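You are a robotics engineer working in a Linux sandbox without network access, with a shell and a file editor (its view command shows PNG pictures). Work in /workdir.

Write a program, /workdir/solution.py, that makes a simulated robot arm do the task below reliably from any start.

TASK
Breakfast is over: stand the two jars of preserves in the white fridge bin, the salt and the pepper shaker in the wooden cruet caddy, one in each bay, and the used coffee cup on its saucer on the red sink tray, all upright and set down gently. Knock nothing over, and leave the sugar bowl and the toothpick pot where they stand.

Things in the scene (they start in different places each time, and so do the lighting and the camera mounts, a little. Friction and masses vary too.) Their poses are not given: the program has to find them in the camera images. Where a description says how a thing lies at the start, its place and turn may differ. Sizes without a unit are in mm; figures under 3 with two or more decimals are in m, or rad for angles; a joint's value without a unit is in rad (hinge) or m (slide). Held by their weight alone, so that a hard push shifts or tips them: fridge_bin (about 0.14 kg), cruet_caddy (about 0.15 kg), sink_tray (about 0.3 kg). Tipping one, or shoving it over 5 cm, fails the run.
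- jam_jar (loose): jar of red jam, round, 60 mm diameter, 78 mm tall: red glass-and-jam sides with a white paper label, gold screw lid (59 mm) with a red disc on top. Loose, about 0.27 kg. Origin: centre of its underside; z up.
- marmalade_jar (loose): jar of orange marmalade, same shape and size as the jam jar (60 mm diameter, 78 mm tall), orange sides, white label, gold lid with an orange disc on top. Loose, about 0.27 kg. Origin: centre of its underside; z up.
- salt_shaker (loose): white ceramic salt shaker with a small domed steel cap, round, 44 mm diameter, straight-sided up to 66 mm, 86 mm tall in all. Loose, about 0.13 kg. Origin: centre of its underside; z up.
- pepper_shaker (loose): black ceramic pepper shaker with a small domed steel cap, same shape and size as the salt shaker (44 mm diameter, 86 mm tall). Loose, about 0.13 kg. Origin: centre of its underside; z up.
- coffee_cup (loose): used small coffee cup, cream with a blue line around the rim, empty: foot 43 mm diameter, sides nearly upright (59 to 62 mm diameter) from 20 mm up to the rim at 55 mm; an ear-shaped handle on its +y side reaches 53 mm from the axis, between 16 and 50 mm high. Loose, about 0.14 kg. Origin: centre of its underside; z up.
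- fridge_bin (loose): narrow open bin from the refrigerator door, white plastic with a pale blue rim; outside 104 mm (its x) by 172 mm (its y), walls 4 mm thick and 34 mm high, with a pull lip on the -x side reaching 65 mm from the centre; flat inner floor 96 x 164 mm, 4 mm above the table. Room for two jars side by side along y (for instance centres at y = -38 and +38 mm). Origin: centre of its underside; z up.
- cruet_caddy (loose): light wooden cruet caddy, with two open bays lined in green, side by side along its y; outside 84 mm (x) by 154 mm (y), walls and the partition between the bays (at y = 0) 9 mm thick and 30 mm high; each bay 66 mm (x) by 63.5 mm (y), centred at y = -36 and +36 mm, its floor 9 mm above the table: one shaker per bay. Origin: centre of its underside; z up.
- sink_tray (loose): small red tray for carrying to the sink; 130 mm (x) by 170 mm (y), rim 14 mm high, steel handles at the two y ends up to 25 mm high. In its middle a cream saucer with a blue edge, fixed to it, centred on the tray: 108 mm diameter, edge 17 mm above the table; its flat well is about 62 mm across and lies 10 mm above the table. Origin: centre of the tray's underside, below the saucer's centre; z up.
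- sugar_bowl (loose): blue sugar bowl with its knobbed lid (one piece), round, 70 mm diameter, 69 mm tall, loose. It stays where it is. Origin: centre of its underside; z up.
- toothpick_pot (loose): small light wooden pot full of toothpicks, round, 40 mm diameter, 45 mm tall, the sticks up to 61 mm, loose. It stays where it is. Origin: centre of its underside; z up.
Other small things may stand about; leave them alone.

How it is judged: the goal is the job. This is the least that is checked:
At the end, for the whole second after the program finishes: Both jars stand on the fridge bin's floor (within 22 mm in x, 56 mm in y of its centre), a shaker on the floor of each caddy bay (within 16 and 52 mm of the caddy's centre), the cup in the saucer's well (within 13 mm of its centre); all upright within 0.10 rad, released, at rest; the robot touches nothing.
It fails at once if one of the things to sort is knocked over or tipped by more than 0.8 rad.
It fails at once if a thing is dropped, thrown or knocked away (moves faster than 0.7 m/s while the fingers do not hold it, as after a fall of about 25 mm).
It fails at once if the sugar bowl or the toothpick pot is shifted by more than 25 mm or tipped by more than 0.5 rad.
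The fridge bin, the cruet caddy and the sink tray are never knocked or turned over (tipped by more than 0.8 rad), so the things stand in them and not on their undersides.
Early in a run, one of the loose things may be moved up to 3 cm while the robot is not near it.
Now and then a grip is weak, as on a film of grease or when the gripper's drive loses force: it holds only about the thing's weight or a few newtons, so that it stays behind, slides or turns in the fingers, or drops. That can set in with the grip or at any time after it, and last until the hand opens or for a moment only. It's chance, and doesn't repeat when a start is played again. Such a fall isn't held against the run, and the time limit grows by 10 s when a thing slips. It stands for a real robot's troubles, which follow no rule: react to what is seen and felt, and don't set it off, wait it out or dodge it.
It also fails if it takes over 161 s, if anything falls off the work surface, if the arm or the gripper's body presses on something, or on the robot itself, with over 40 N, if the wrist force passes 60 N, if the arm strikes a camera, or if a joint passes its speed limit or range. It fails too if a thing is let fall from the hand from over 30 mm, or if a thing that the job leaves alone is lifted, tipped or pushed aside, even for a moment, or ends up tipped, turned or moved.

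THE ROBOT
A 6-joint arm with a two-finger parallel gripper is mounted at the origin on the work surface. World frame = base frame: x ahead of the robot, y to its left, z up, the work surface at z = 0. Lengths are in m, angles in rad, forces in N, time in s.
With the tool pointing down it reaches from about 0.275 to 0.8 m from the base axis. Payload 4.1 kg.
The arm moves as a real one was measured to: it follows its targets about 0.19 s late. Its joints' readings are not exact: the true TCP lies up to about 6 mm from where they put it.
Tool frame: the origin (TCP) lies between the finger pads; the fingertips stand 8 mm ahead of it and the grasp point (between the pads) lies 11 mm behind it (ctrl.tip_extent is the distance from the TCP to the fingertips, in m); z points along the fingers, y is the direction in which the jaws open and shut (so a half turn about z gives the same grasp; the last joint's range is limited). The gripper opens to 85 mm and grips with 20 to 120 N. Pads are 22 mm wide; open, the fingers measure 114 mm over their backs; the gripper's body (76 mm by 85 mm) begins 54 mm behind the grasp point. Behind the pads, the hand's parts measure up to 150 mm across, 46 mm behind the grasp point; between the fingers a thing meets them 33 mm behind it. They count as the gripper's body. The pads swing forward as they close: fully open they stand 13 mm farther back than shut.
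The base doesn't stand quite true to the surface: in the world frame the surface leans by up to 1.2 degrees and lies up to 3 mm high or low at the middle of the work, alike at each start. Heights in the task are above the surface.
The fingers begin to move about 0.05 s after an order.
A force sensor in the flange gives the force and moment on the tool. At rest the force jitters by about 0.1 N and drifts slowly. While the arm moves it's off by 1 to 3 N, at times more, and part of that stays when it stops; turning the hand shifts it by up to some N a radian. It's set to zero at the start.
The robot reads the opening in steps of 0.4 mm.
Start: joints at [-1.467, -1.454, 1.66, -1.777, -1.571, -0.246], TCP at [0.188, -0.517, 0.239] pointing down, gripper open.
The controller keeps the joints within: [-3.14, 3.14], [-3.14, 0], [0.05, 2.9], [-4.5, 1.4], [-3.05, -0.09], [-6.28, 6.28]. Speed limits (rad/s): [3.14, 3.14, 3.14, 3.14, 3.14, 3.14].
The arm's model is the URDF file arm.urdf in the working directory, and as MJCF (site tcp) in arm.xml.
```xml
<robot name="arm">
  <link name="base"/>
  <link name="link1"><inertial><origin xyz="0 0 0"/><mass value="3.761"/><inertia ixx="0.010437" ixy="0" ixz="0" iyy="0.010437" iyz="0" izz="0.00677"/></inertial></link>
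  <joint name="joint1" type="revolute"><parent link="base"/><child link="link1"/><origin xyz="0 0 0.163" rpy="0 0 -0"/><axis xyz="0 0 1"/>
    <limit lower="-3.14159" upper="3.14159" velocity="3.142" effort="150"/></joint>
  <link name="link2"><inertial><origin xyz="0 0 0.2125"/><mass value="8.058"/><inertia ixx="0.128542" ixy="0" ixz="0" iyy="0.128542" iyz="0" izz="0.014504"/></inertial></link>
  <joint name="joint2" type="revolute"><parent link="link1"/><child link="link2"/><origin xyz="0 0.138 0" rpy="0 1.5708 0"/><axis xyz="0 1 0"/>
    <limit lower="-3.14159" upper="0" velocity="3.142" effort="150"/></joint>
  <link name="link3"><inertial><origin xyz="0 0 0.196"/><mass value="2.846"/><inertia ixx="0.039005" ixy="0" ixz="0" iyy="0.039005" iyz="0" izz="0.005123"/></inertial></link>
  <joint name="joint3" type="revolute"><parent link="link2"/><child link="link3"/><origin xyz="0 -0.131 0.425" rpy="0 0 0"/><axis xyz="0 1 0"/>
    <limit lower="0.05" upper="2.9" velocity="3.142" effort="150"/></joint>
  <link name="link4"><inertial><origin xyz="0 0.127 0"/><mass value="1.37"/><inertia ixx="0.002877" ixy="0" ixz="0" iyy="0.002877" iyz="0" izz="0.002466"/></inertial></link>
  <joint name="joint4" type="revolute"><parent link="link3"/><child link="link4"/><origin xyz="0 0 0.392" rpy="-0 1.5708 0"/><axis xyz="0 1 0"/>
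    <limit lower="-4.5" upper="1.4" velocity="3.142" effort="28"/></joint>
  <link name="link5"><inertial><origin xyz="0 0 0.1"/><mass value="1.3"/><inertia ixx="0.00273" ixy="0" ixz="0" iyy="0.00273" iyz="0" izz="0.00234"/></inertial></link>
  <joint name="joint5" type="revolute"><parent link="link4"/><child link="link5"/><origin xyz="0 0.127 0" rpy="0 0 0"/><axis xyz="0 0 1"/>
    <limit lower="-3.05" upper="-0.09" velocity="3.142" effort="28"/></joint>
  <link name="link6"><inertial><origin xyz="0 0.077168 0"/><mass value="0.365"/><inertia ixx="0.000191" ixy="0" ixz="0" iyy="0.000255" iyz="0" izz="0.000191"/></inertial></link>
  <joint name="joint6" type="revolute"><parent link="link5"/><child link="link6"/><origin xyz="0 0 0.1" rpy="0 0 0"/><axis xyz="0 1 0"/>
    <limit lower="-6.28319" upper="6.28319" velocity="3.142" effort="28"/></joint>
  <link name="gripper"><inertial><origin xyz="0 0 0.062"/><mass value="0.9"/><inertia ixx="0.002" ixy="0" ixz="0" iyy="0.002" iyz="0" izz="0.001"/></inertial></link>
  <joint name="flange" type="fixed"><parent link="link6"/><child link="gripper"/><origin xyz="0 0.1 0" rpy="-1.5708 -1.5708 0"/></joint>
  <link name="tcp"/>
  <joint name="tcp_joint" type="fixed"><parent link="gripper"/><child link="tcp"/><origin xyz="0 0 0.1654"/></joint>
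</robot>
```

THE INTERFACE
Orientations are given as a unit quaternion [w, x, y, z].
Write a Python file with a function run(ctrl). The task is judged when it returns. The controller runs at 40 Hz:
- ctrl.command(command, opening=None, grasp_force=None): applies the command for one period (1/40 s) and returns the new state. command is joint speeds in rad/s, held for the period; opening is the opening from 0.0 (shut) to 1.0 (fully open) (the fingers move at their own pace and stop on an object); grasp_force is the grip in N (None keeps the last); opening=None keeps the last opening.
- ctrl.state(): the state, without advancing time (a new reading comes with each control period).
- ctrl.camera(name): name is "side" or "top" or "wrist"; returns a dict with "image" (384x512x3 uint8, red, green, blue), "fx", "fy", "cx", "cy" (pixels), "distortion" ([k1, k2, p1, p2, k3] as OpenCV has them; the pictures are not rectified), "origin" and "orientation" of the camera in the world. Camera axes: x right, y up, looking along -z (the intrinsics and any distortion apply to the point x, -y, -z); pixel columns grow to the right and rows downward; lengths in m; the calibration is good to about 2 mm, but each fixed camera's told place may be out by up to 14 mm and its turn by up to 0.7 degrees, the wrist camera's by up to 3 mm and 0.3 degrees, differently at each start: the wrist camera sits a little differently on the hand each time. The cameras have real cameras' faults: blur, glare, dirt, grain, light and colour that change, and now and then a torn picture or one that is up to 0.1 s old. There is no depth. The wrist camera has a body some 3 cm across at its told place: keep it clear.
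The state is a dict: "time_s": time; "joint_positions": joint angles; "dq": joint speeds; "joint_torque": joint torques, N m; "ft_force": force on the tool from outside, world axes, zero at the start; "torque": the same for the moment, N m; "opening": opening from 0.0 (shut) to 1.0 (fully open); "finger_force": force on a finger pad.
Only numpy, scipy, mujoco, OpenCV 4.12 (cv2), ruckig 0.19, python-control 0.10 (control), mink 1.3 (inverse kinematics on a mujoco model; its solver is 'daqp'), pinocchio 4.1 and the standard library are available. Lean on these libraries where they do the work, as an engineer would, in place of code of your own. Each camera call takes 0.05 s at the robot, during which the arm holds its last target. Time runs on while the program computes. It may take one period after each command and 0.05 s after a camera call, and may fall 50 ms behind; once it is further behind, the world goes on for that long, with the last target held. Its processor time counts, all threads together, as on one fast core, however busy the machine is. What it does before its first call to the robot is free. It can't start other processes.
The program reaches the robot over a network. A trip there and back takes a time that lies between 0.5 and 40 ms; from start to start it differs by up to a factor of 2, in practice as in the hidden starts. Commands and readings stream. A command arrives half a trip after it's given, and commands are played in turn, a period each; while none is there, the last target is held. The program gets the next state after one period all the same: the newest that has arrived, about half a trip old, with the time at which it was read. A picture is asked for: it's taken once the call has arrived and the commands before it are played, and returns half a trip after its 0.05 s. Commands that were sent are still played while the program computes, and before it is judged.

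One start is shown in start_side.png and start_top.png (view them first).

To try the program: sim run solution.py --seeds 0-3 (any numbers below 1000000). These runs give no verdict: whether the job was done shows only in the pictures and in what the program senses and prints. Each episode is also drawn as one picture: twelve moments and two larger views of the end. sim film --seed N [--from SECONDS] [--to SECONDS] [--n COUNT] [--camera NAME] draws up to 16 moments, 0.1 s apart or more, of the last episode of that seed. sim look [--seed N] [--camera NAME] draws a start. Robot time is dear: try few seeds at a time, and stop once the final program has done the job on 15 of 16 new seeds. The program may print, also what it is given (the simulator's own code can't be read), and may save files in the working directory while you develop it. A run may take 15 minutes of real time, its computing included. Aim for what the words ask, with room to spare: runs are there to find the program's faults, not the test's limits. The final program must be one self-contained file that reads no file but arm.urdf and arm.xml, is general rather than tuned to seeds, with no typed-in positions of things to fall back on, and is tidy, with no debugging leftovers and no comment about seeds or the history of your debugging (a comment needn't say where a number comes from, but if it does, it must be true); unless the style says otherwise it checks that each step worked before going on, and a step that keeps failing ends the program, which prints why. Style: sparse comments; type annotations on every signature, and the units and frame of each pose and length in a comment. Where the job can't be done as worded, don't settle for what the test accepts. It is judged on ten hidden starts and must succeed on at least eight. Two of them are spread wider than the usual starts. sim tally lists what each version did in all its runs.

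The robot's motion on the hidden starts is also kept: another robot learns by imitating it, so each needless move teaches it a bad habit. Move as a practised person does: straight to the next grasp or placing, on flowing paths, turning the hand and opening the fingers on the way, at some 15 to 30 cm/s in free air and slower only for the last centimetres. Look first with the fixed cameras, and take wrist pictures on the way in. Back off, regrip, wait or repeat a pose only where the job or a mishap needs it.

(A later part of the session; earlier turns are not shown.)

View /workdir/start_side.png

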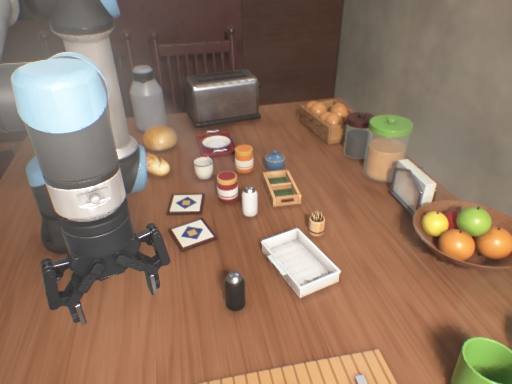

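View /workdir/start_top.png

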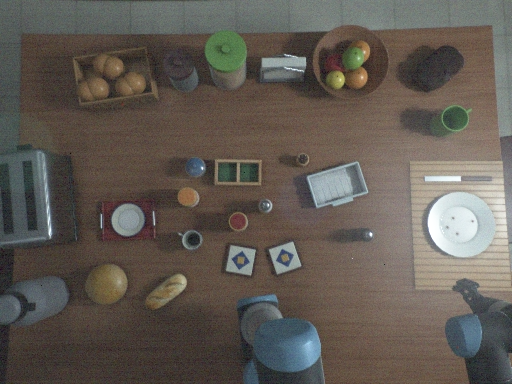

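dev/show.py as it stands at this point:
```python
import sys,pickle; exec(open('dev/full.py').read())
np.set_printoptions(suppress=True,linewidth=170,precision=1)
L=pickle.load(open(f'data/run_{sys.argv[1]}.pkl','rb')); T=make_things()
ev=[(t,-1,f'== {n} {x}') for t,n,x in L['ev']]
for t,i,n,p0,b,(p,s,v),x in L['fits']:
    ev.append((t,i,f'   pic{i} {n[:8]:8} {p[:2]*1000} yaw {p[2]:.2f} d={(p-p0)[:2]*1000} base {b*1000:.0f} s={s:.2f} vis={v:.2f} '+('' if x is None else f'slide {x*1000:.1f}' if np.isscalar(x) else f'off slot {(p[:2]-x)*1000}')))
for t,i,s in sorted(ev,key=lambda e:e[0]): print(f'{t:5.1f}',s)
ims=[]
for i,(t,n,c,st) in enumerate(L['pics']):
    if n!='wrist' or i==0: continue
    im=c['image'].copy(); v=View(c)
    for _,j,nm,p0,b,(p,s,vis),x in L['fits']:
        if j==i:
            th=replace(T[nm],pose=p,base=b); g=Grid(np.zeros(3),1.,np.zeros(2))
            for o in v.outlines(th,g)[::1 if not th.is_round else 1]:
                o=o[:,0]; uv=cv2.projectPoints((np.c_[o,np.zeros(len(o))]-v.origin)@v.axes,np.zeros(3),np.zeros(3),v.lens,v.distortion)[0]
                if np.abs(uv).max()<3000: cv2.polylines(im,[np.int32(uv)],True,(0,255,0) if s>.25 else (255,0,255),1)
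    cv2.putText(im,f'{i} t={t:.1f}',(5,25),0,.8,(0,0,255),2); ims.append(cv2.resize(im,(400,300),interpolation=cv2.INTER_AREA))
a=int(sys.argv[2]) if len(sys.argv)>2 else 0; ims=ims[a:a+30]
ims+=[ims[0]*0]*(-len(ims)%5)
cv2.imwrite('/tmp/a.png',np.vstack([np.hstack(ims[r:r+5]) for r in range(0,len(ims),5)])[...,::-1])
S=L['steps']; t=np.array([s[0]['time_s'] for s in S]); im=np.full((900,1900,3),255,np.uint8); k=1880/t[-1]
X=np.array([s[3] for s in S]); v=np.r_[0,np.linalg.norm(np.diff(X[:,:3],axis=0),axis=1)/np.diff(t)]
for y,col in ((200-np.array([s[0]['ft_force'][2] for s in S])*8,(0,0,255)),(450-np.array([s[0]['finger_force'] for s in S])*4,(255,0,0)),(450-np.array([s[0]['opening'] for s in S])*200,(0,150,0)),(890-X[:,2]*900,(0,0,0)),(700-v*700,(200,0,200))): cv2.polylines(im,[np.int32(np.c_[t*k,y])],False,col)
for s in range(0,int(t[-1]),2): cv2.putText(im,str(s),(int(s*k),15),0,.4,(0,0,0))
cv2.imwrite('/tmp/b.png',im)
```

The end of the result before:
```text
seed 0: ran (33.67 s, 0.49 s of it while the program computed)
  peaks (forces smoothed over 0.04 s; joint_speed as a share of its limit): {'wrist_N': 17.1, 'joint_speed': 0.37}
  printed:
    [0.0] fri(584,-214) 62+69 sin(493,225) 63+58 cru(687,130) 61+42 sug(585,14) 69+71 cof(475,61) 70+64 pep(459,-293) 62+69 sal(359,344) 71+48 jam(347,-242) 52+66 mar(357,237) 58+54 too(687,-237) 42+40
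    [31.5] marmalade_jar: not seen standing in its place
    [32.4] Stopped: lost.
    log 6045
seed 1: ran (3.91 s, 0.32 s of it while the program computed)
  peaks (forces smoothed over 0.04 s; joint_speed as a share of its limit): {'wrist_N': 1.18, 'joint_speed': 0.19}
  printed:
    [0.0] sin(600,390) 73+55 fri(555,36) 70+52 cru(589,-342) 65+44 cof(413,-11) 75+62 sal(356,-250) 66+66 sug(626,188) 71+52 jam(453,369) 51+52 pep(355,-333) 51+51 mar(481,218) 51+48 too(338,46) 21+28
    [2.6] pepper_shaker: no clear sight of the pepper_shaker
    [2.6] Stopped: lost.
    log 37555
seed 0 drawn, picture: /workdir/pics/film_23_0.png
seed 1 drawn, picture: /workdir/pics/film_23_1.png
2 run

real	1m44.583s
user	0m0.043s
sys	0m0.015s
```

```bash
cd /workdir; python dev/show.py 37555; cp /tmp/a.png /tmp/c.png; python dev/show.py 6045
```

View /tmp/a.png

View /tmp/b.png

View /tmp/c.png

View /workdir/pics/film_23_0.png

```text
  0.0 == pick pepper_shaker
  1.8    pic7 pepper_s [ 357.6 -342.7] yaw 0.00 d=[ 2.5 -9.7] base 0 s=0.27 vis=0.70 
  2.1    pic8 pepper_s [ 371.1 -338.9] yaw 0.00 d=[13.5  3.8] base 0 s=0.23 vis=1.00 
  2.1    pic9 pepper_s [ 371.  -338.6] yaw 0.00 d=[13.4  4.1] base 0 s=0.22 vis=1.00 
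  2.3    pic10 pepper_s [ 370.8 -338. ] yaw 0.00 d=[13.2  4.7] base 0 s=0.24 vis=1.00 
  2.4    pic11 pepper_s [ 370.3 -337.5] yaw 0.00 d=[12.7  5.3] base 0 s=0.25 vis=1.00 
  2.4    pic12 pepper_s [ 370.7 -337.9] yaw 0.00 d=[13.1  4.8] base 0 s=0.25 vis=1.00 
  2.6 == find_again pepper_shaker
  0.0 == pick jam_jar
  2.3    pic7 jam_jar  [ 346.6 -239.4] yaw 0.00 d=[-0.1  2.8] base 0 s=0.62 vis=0.42 
  2.3    pic7 pepper_s [ 458.1 -284.2] yaw 0.00 d=[-1.4  8.5] base 0 s=0.50 vis=1.00 
  2.5    pic8 jam_jar  [ 346.1 -239.3] yaw 0.00 d=[ 0.7 -5.7] base 0 s=0.59 vis=1.00 
  2.6    pic8 pepper_s [ 459.1 -285.7] yaw 0.00 d=[ 0.9 -1.5] base 0 s=0.40 vis=1.00 
  2.6    pic9 jam_jar  [ 346.1 -239.4] yaw 0.00 d=[ 0.  -0.1] base 0 s=0.58 vis=1.00 
  3.9 == place jam_jar
  3.9    pic10 jam_jar  [ 345.2 -239.3] yaw 0.00 d=[-1.   0.1] base 0 s=0.65 vis=0.40 
  5.3    pic11 jam_jar  [ 499.5 -244.2] yaw -0.00 d=[-0.1  0.2] base 112 s=0.63 vis=0.38 slide -0.4
  5.4    pic11 fridge_b [ 585.6 -208.4] yaw -0.26 d=[ 2.4 -0.3] base 0 s=0.58 vis=0.67 
  5.5    pic11 toothpic [ 685.1 -227.7] yaw 0.00 d=[-0.9  4.1] base 0 s=0.42 vis=1.00 
  5.6    pic12 jam_jar  [ 552.2 -244.9] yaw 0.00 d=[-0.3  0.5] base 112 s=0.62 vis=0.38 slide -1.1
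  5.7    pic12 fridge_b [ 585.6 -209.9] yaw -0.26 d=[-0.1 -1.5] base 0 s=0.61 vis=0.58 
  7.0 == pick pepper_shaker
  7.0    pic13 jam_jar  [ 575.3 -247.4] yaw -0.00 d=[-0.3  0.3] base 4 s=0.60 vis=0.53 off slot [-0.3  0.2]
  8.0    pic14 pepper_s [ 458.1 -284.5] yaw 0.00 d=[-1.   1.2] base 0 s=0.53 vis=0.70 
  8.2    pic15 pepper_s [ 457.8 -284.8] yaw 0.00 d=[-0.3 -0.3] base 0 s=0.48 vis=0.92 
  9.1 == place pepper_shaker
  9.1    pic16 pepper_s [ 456.8 -285.5] yaw 0.00 d=[-1.5 -0.8] base 0 s=0.56 vis=0.49 
 11.3    pic17 pepper_s [639.  18.] yaw 0.00 d=[-3.7 -2.1] base 108 s=0.40 vis=0.54 slide -0.4
 11.4    pic17 cruet_ca [681.  139.1] yaw 0.14 d=[-5.2  1.9] base 0 s=0.54 vis=0.30 
 11.5    pic18 pepper_s [674.   79.4] yaw 0.00 d=[-4.4 -0.9] base 108 s=0.28 vis=0.54 slide -3.0
 11.5    pic18 pepper_s [674.   79.4] yaw 0.00 d=[-4.4 -0.9] base 108 s=0.28 vis=0.54 slide -3.0
 11.6    pic18 pepper_s [674.   79.4] yaw 0.00 d=[-4.4 -0.9] base 108 s=0.28 vis=0.54 slide -3.0
 11.6    pic18 cruet_ca [681.1 139.3] yaw 0.15 d=[0.1 0.3] base 0 s=0.57 vis=0.32 
 12.9 == pick salt_shaker
 12.9    pic19 pepper_s [682.6  97.7] yaw -0.00 d=[-3.9 -5.9] base 9 s=0.20 vis=0.75 off slot [-3.8 -6. ]
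 15.0    pic20 salt_sha [349.6 347.7] yaw 0.00 d=[-7.9 -5.2] base 0 s=0.62 vis=0.56 
 15.1    pic20 sink_tra [484.5 227.1] yaw -0.27 d=[-6.7 -4.5] base 0 s=0.59 vis=0.63 
 15.1    pic20 marmalad [360.3 251.8] yaw 0.00 d=[5.1 9.3] base 0 s=0.45 vis=1.00 
 15.2    pic21 salt_sha [350.8 348.2] yaw 0.00 d=[1.2 0.5] base 0 s=0.63 vis=1.00 
 16.3 == place salt_shaker
 16.3    pic22 salt_sha [348.9 348. ] yaw 0.00 d=[-0.9  0.2] base 0 s=0.52 vis=0.46 
 18.2    pic23 salt_sha [595.5 218. ] yaw -0.00 d=[ 0.3 -0.4] base 104 s=0.54 vis=0.46 slide 0.9
 18.3    pic23 cruet_ca [684.1 139.4] yaw 0.15 d=[3.  0.1] base 0 s=0.67 vis=0.66 
 18.5    pic24 salt_sha [658.2 183.5] yaw -0.00 d=[ 0.1 -1. ] base 104 s=0.38 vis=0.48 slide 1.8
 18.6    pic24 cruet_ca [683.1 139.2] yaw 0.14 d=[-1.  -0.2] base 0 s=0.66 vis=0.73 
 19.8 == pick coffee_cup
 19.8    pic25 salt_sha [677.3 171.2] yaw -0.00 d=[-0.6 -3.7] base 9 s=0.28 vis=0.75 off slot [-0.6 -3.6]
 21.2    pic26 coffee_c [473.5  65.5] yaw -0.96 d=[-0.  -2.5] base 0 s=0.68 vis=1.00 
 21.3    pic26 sugar_bo [584.4  21.4] yaw 0.00 d=[0.6 2.1] base 0 s=0.49 vis=1.00 
 21.4    pic27 coffee_c [473.3  65.8] yaw -0.96 d=[-0.2  0.3] base 0 s=0.67 vis=1.00 
 22.6 == place coffee_cup
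 22.6    pic28 coffee_c [474.1  66.1] yaw -0.96 d=[0.2 0.6] base 0 s=0.65 vis=0.43 
 23.7    pic29 coffee_c [480.2 158.5] yaw -0.96 d=[-0.4 -0. ] base 73 s=0.54 vis=0.43 slide 0.4
 23.8    pic29 sink_tra [485.4 225.3] yaw -0.27 d=[ 0.9 -1.8] base 0 s=0.61 vis=0.39 
 23.9    pic30 coffee_c [482.6 202.1] yaw -0.96 d=[-0.5 -0.2] base 73 s=0.39 vis=0.43 slide 0.8
 24.0    pic30 sink_tra [485.8 226.2] yaw -0.26 d=[0.4 0.9] base 0 s=0.58 vis=0.53 
 25.5 == pick marmalade_jar
 25.5    pic31 coffee_c [484.3 224.7] yaw -0.96 d=[-1.7 -1.5] base 10 s=0.44 vis=0.46 off slot [-1.6 -1.5]
 26.4    pic32 marmalad [362.7 252.1] yaw 0.00 d=[2.4 0.3] base 0 s=0.42 vis=1.00 
 26.6    pic32 sink_tra [485.8 226.5] yaw -0.26 d=[-0.   0.3] base 0 s=0.61 vis=0.74 
 26.8    pic33 marmalad [363.5 252.6] yaw 0.00 d=[0.7 0.5] base 0 s=0.44 vis=0.97 
 27.7 == place marmalade_jar
 27.7    pic34 marmalad [363.8 253.4] yaw 0.00 d=[0.1 0.8] base 0 s=0.54 vis=0.41 
 29.9    pic35 marmalad [ 560.6 -106.6] yaw 0.08 d=[-0.1  0.3] base 95 s=0.41 vis=0.40 slide -0.4
 30.0    pic35 fridge_b [ 588.9 -207.2] yaw -0.26 d=[3.3 2.7] base 0 s=0.49 vis=0.57 
 30.1    pic35 toothpic [ 689.7 -229.8] yaw 0.00 d=[ 4.6 -2.1] base 0 s=0.40 vis=1.00 
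 30.2    pic36 marmalad [ 584.1 -150.1] yaw 0.09 d=[-0.1  0.6] base 95 s=0.31 vis=0.40 slide -0.8
 30.3    pic36 fridge_b [ 588.  -209.7] yaw -0.26 d=[-1.  -2.5] base 0 s=0.56 vis=0.63 
 31.5    pic37 marmalad [ 606.8 -156.9] yaw 0.10 d=[ 8.9 14.9] base 4 s=0.20 vis=0.50 off slot [ 8.9 15.1]
 32.4 == find_again marmalade_jar
```

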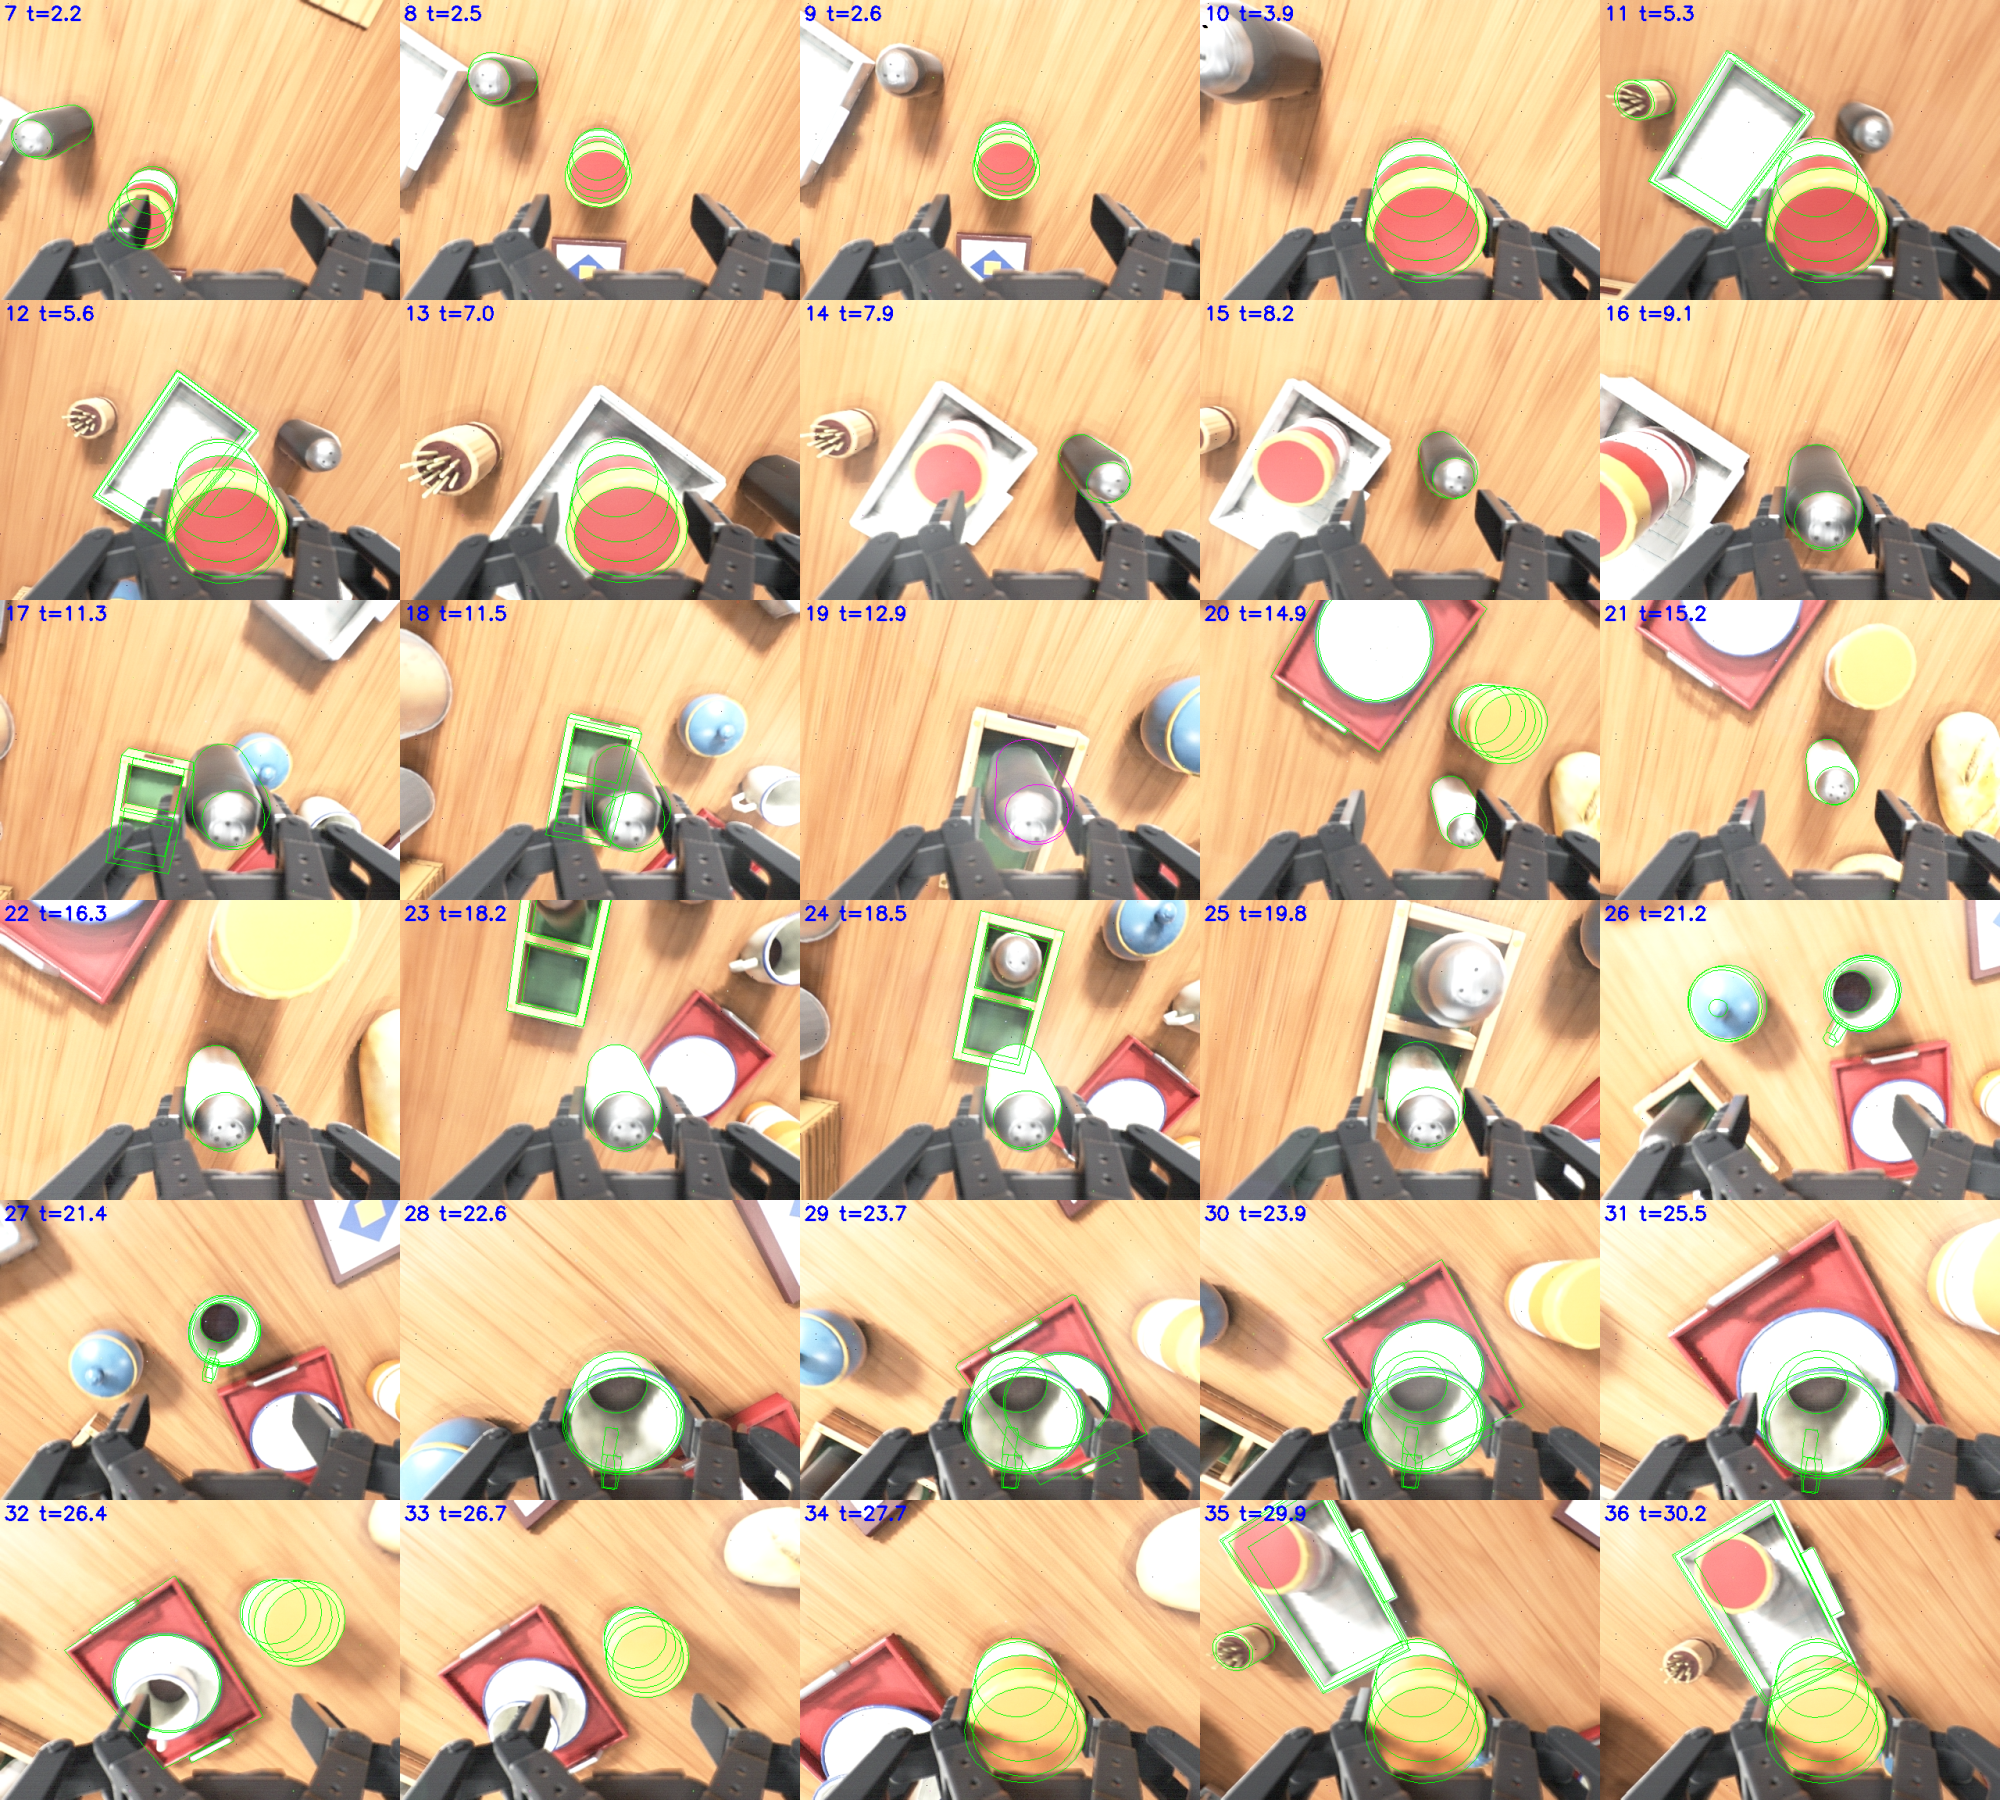

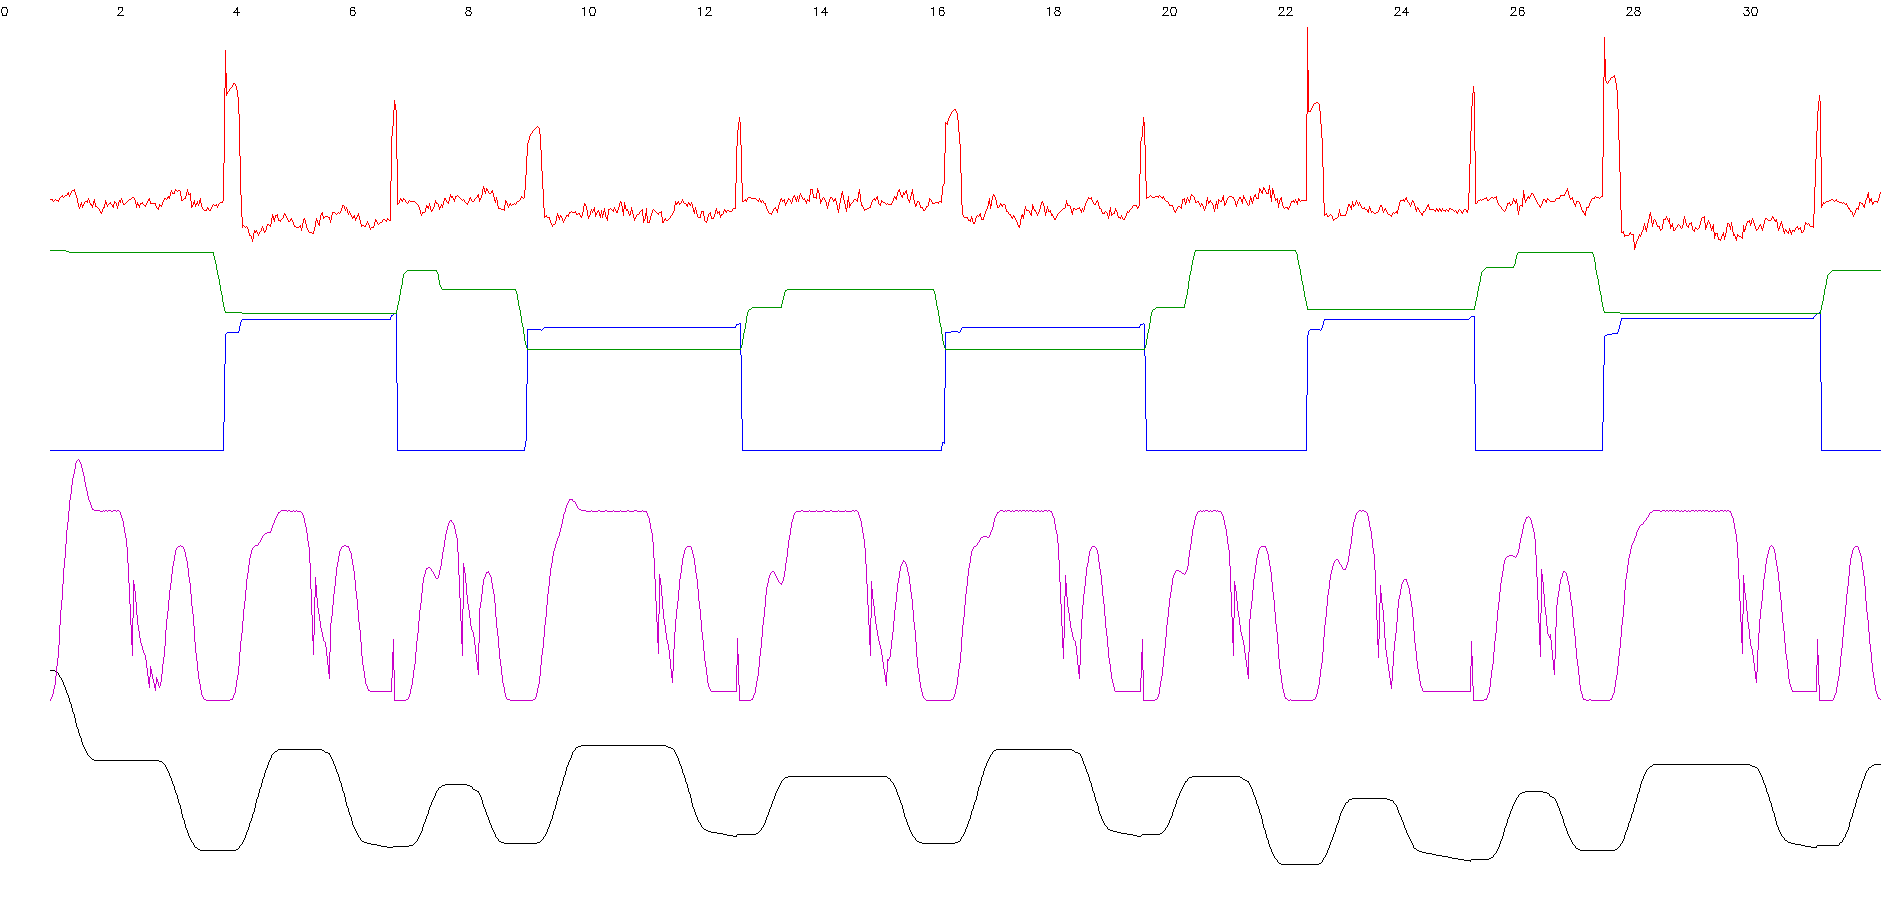

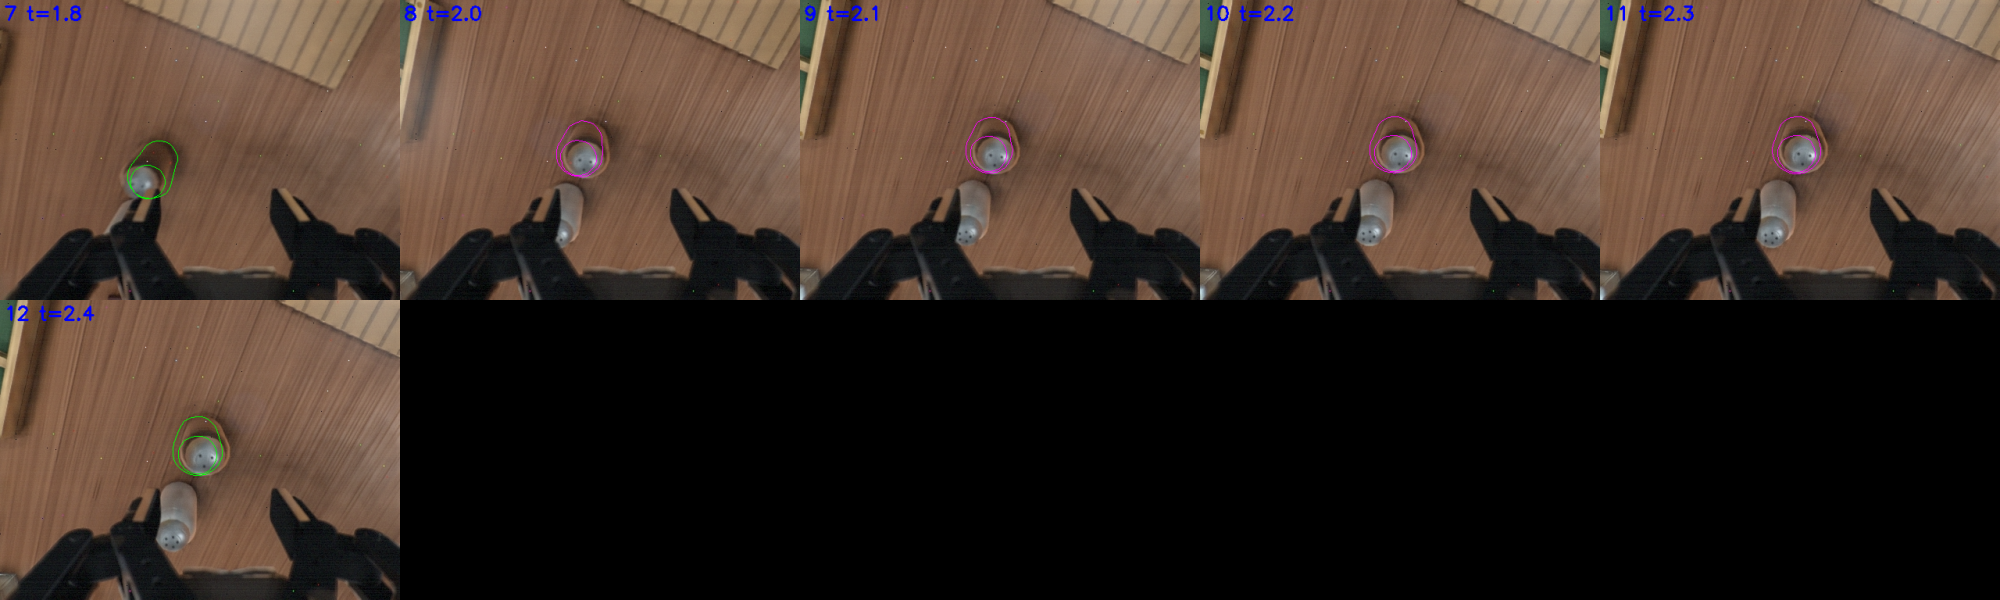

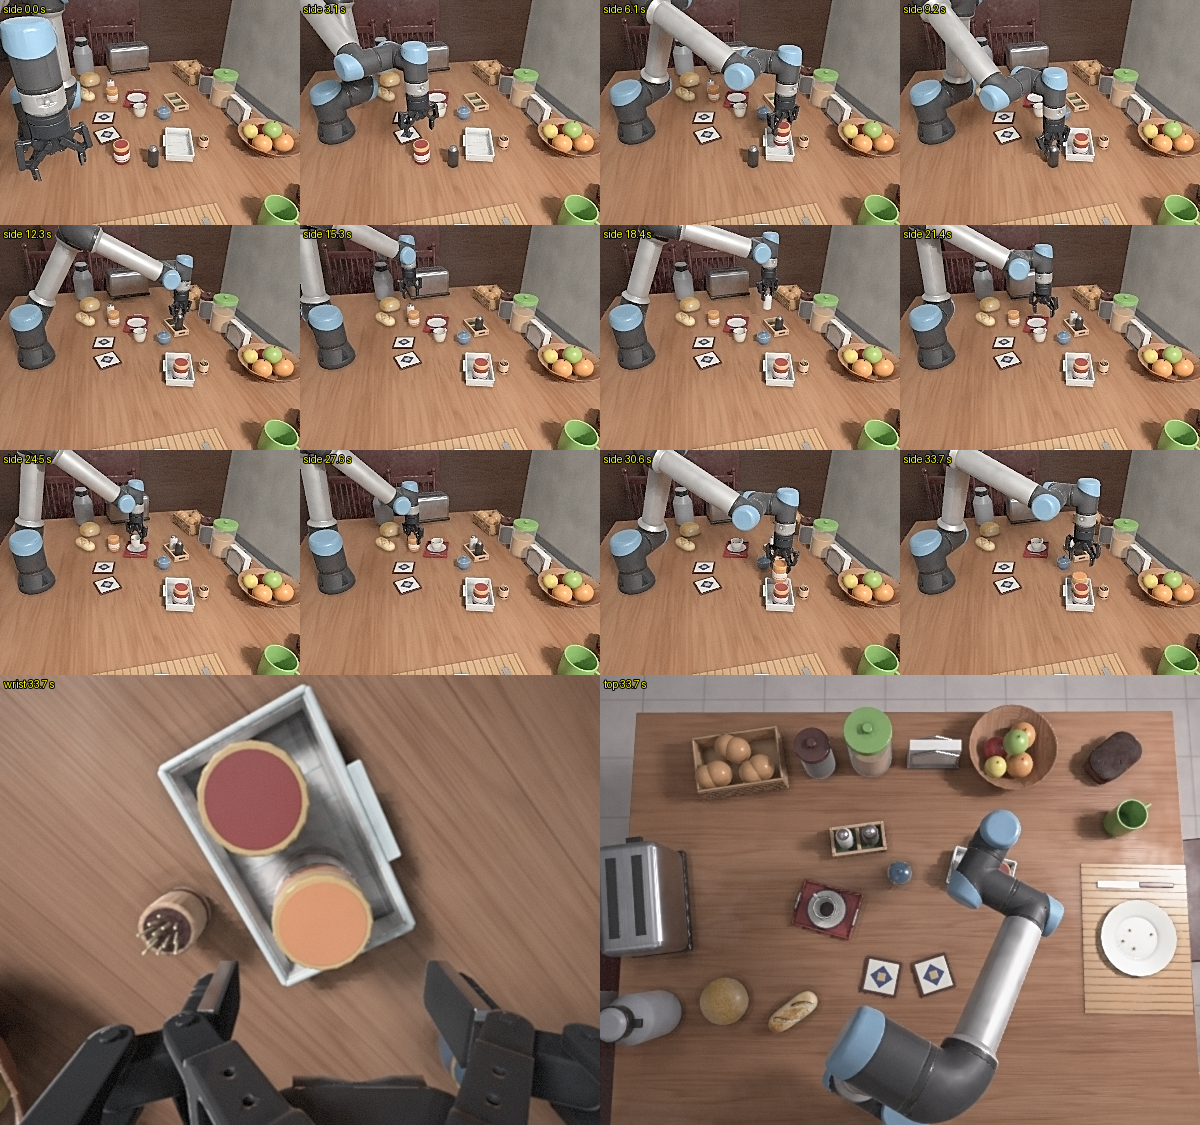

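```bash
cd /workdir; cat > dev/z.py <<'E'
import sys,pickle; exec(open('dev/full.py').read())
A=pickle.load(open('data/run_37555.pkl','rb')); B=pickle.load(open('data/run_6045.pkl','rb'))
g=lambda L,i,u,v,w=60: cv2.resize(L['pics'][i][2]['image'][max(0,v-w):max(0,v-w)+2*w,u-w:u+w],(480,480),interpolation=cv2.INTER_CUBIC)
ims=[g(A,7,195,220),g(A,10,250,200),g(B,8,135,100),g(B,15,320,205),g(B,19,290,250,90),g(B,25,290,250,90),g(B,37,280,270,110),g(B,16,290,250,90)]
cv2.imwrite('/tmp/a.png',np.vstack([np.hstack(ims[r*4:r*4+4]) for r in range(2)])[...,::-1])
S=B['steps']
for i in range(1,len(S)):
    if S[i][2]>0 and S[i-1][2]==0 or S[i][2]==0 and S[i-1][2]>0: print(round(S[i][0]['time_s'],1),S[i][2],S[i][3].round(4), [round(s[0]['ft_force'][2],1) for s in S[i-5:i+12]])
E
python dev/z.py
```

View /tmp/a.png

```text
3.6 0.0 [ 0.3461 -0.2393  0.044  -1.2   ] [np.float64(-1.3), np.float64(-1.3), np.float64(-0.9), np.float64(-1.3), np.float64(-1.3), np.float64(-0.9), np.float64(-0.6), np.float64(-0.6), np.float64(-0.6), np.float64(-1.0), np.float64(-0.4), np.float64(-0.3), np.float64(-0.3), np.float64(-0.1), np.float64(18.7), np.float64(13.1), np.float64(13.4)]
6.8 0.8986031133764981 [ 0.5766 -0.2477  0.0489 -1.2   ] [np.float64(-2.3), np.float64(-2.5), np.float64(-2.6), np.float64(7.3), np.float64(9.9), np.float64(12.4), np.float64(10.9), np.float64(-0.6), np.float64(-0.3), np.float64(0.2), np.float64(-0.2), np.float64(0.2), np.float64(-0.4), np.float64(-0.1), np.float64(-0.2), np.float64(-0.2), np.float64(-0.1)]
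8.9 0.0 [ 0.4581 -0.2845  0.052  -1.2   ] [np.float64(-0.4), np.float64(-0.9), np.float64(-0.5), np.float64(-0.7), np.float64(-0.6), np.float64(-0.5), np.float64(-0.6), np.float64(-0.2), np.float64(-0.2), np.float64(0.0), np.float64(0.4), np.float64(0.2), np.float64(0.3), np.float64(4.0), np.float64(6.9), np.float64(7.1), np.float64(8.1)]
12.7 0.7136850805896129 [ 0.6879  0.1045  0.0615 -1.2   ] [np.float64(-1.3), np.float64(-1.1), np.float64(-1.1), np.float64(5.4), np.float64(8.2), np.float64(10.3), np.float64(9.3), np.float64(-0.2), np.float64(-0.2), np.float64(0.0), np.float64(-0.1), np.float64(0.3), np.float64(0.2), np.float64(0.2), np.float64(0.1), np.float64(0.1), np.float64(-0.1)]
16.1 0.0 [ 0.3496  0.3477  0.052  -1.2   ] [np.float64(-1.2), np.float64(-0.8), np.float64(-0.7), np.float64(0.2), np.float64(-0.0), np.float64(-0.4), np.float64(-0.4), np.float64(-0.3), np.float64(-0.3), np.float64(-0.4), np.float64(-0.2), np.float64(-0.3), np.float64(1.5), np.float64(2.1), np.float64(9.7), np.float64(9.5), np.float64(10.2)]
19.7 0.7136850805896129 [ 0.6788  0.1747  0.0615 -1.2   ] [np.float64(-0.7), np.float64(-1.0), np.float64(-0.7), np.float64(7.2), np.float64(8.0), np.float64(10.3), np.float64(9.2), np.float64(0.2), np.float64(0.3), np.float64(0.4), np.float64(0.6), np.float64(0.4), np.float64(0.4), np.float64(0.4), np.float64(0.5), np.float64(0.5), np.float64(0.1)]
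22.3 0.0 [ 0.4735  0.0655  0.028  -2.4   ] [np.float64(-0.9), np.float64(-1.2), np.float64(-0.7), np.float64(-0.2), np.float64(-0.1), np.float64(-0.3), np.float64(0.0), np.float64(-0.5), np.float64(0.1), np.float64(-0.1), np.float64(-0.0), np.float64(-0.0), np.float64(-0.1), np.float64(-0.1), np.float64(21.6), np.float64(11.0), np.float64(11.1)]
25.4 0.9118115442898469 [ 0.4856  0.2255  0.034  -2.4   ] [np.float64(-1.1), np.float64(-1.5), np.float64(-0.9), np.float64(6.4), np.float64(10.9), np.float64(14.2), np.float64(12.8), np.float64(-0.5), np.float64(-0.3), np.float64(-0.1), np.float64(0.0), np.float64(-0.0), np.float64(0.4), np.float64(-0.0), np.float64(0.0), np.float64(0.2), np.float64(0.4)]
27.4 0.0 [ 0.3635  0.2526  0.044  -2.4   ] [np.float64(-1.4), np.float64(-2.0), np.float64(-1.0), np.float64(-0.9), np.float64(-0.6), np.float64(-0.0), np.float64(0.2), np.float64(0.2), np.float64(0.4), np.float64(0.4), np.float64(0.3), np.float64(0.2), np.float64(0.5), np.float64(0.4), np.float64(20.4), np.float64(15.1), np.float64(14.5)]
31.3 0.8986031133764981 [ 0.5978 -0.1728  0.0489 -2.3   ] [np.float64(-3.3), np.float64(-3.4), np.float64(-0.2), np.float64(6.8), np.float64(10.5), np.float64(13.1), np.float64(11.8), np.float64(-1.0), np.float64(-0.3), np.float64(-0.4), np.float64(-0.1), np.float64(-0.2), np.float64(0.0), np.float64(-0.1), np.float64(-0.2), np.float64(0.0), np.float64(-0.1)]
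```

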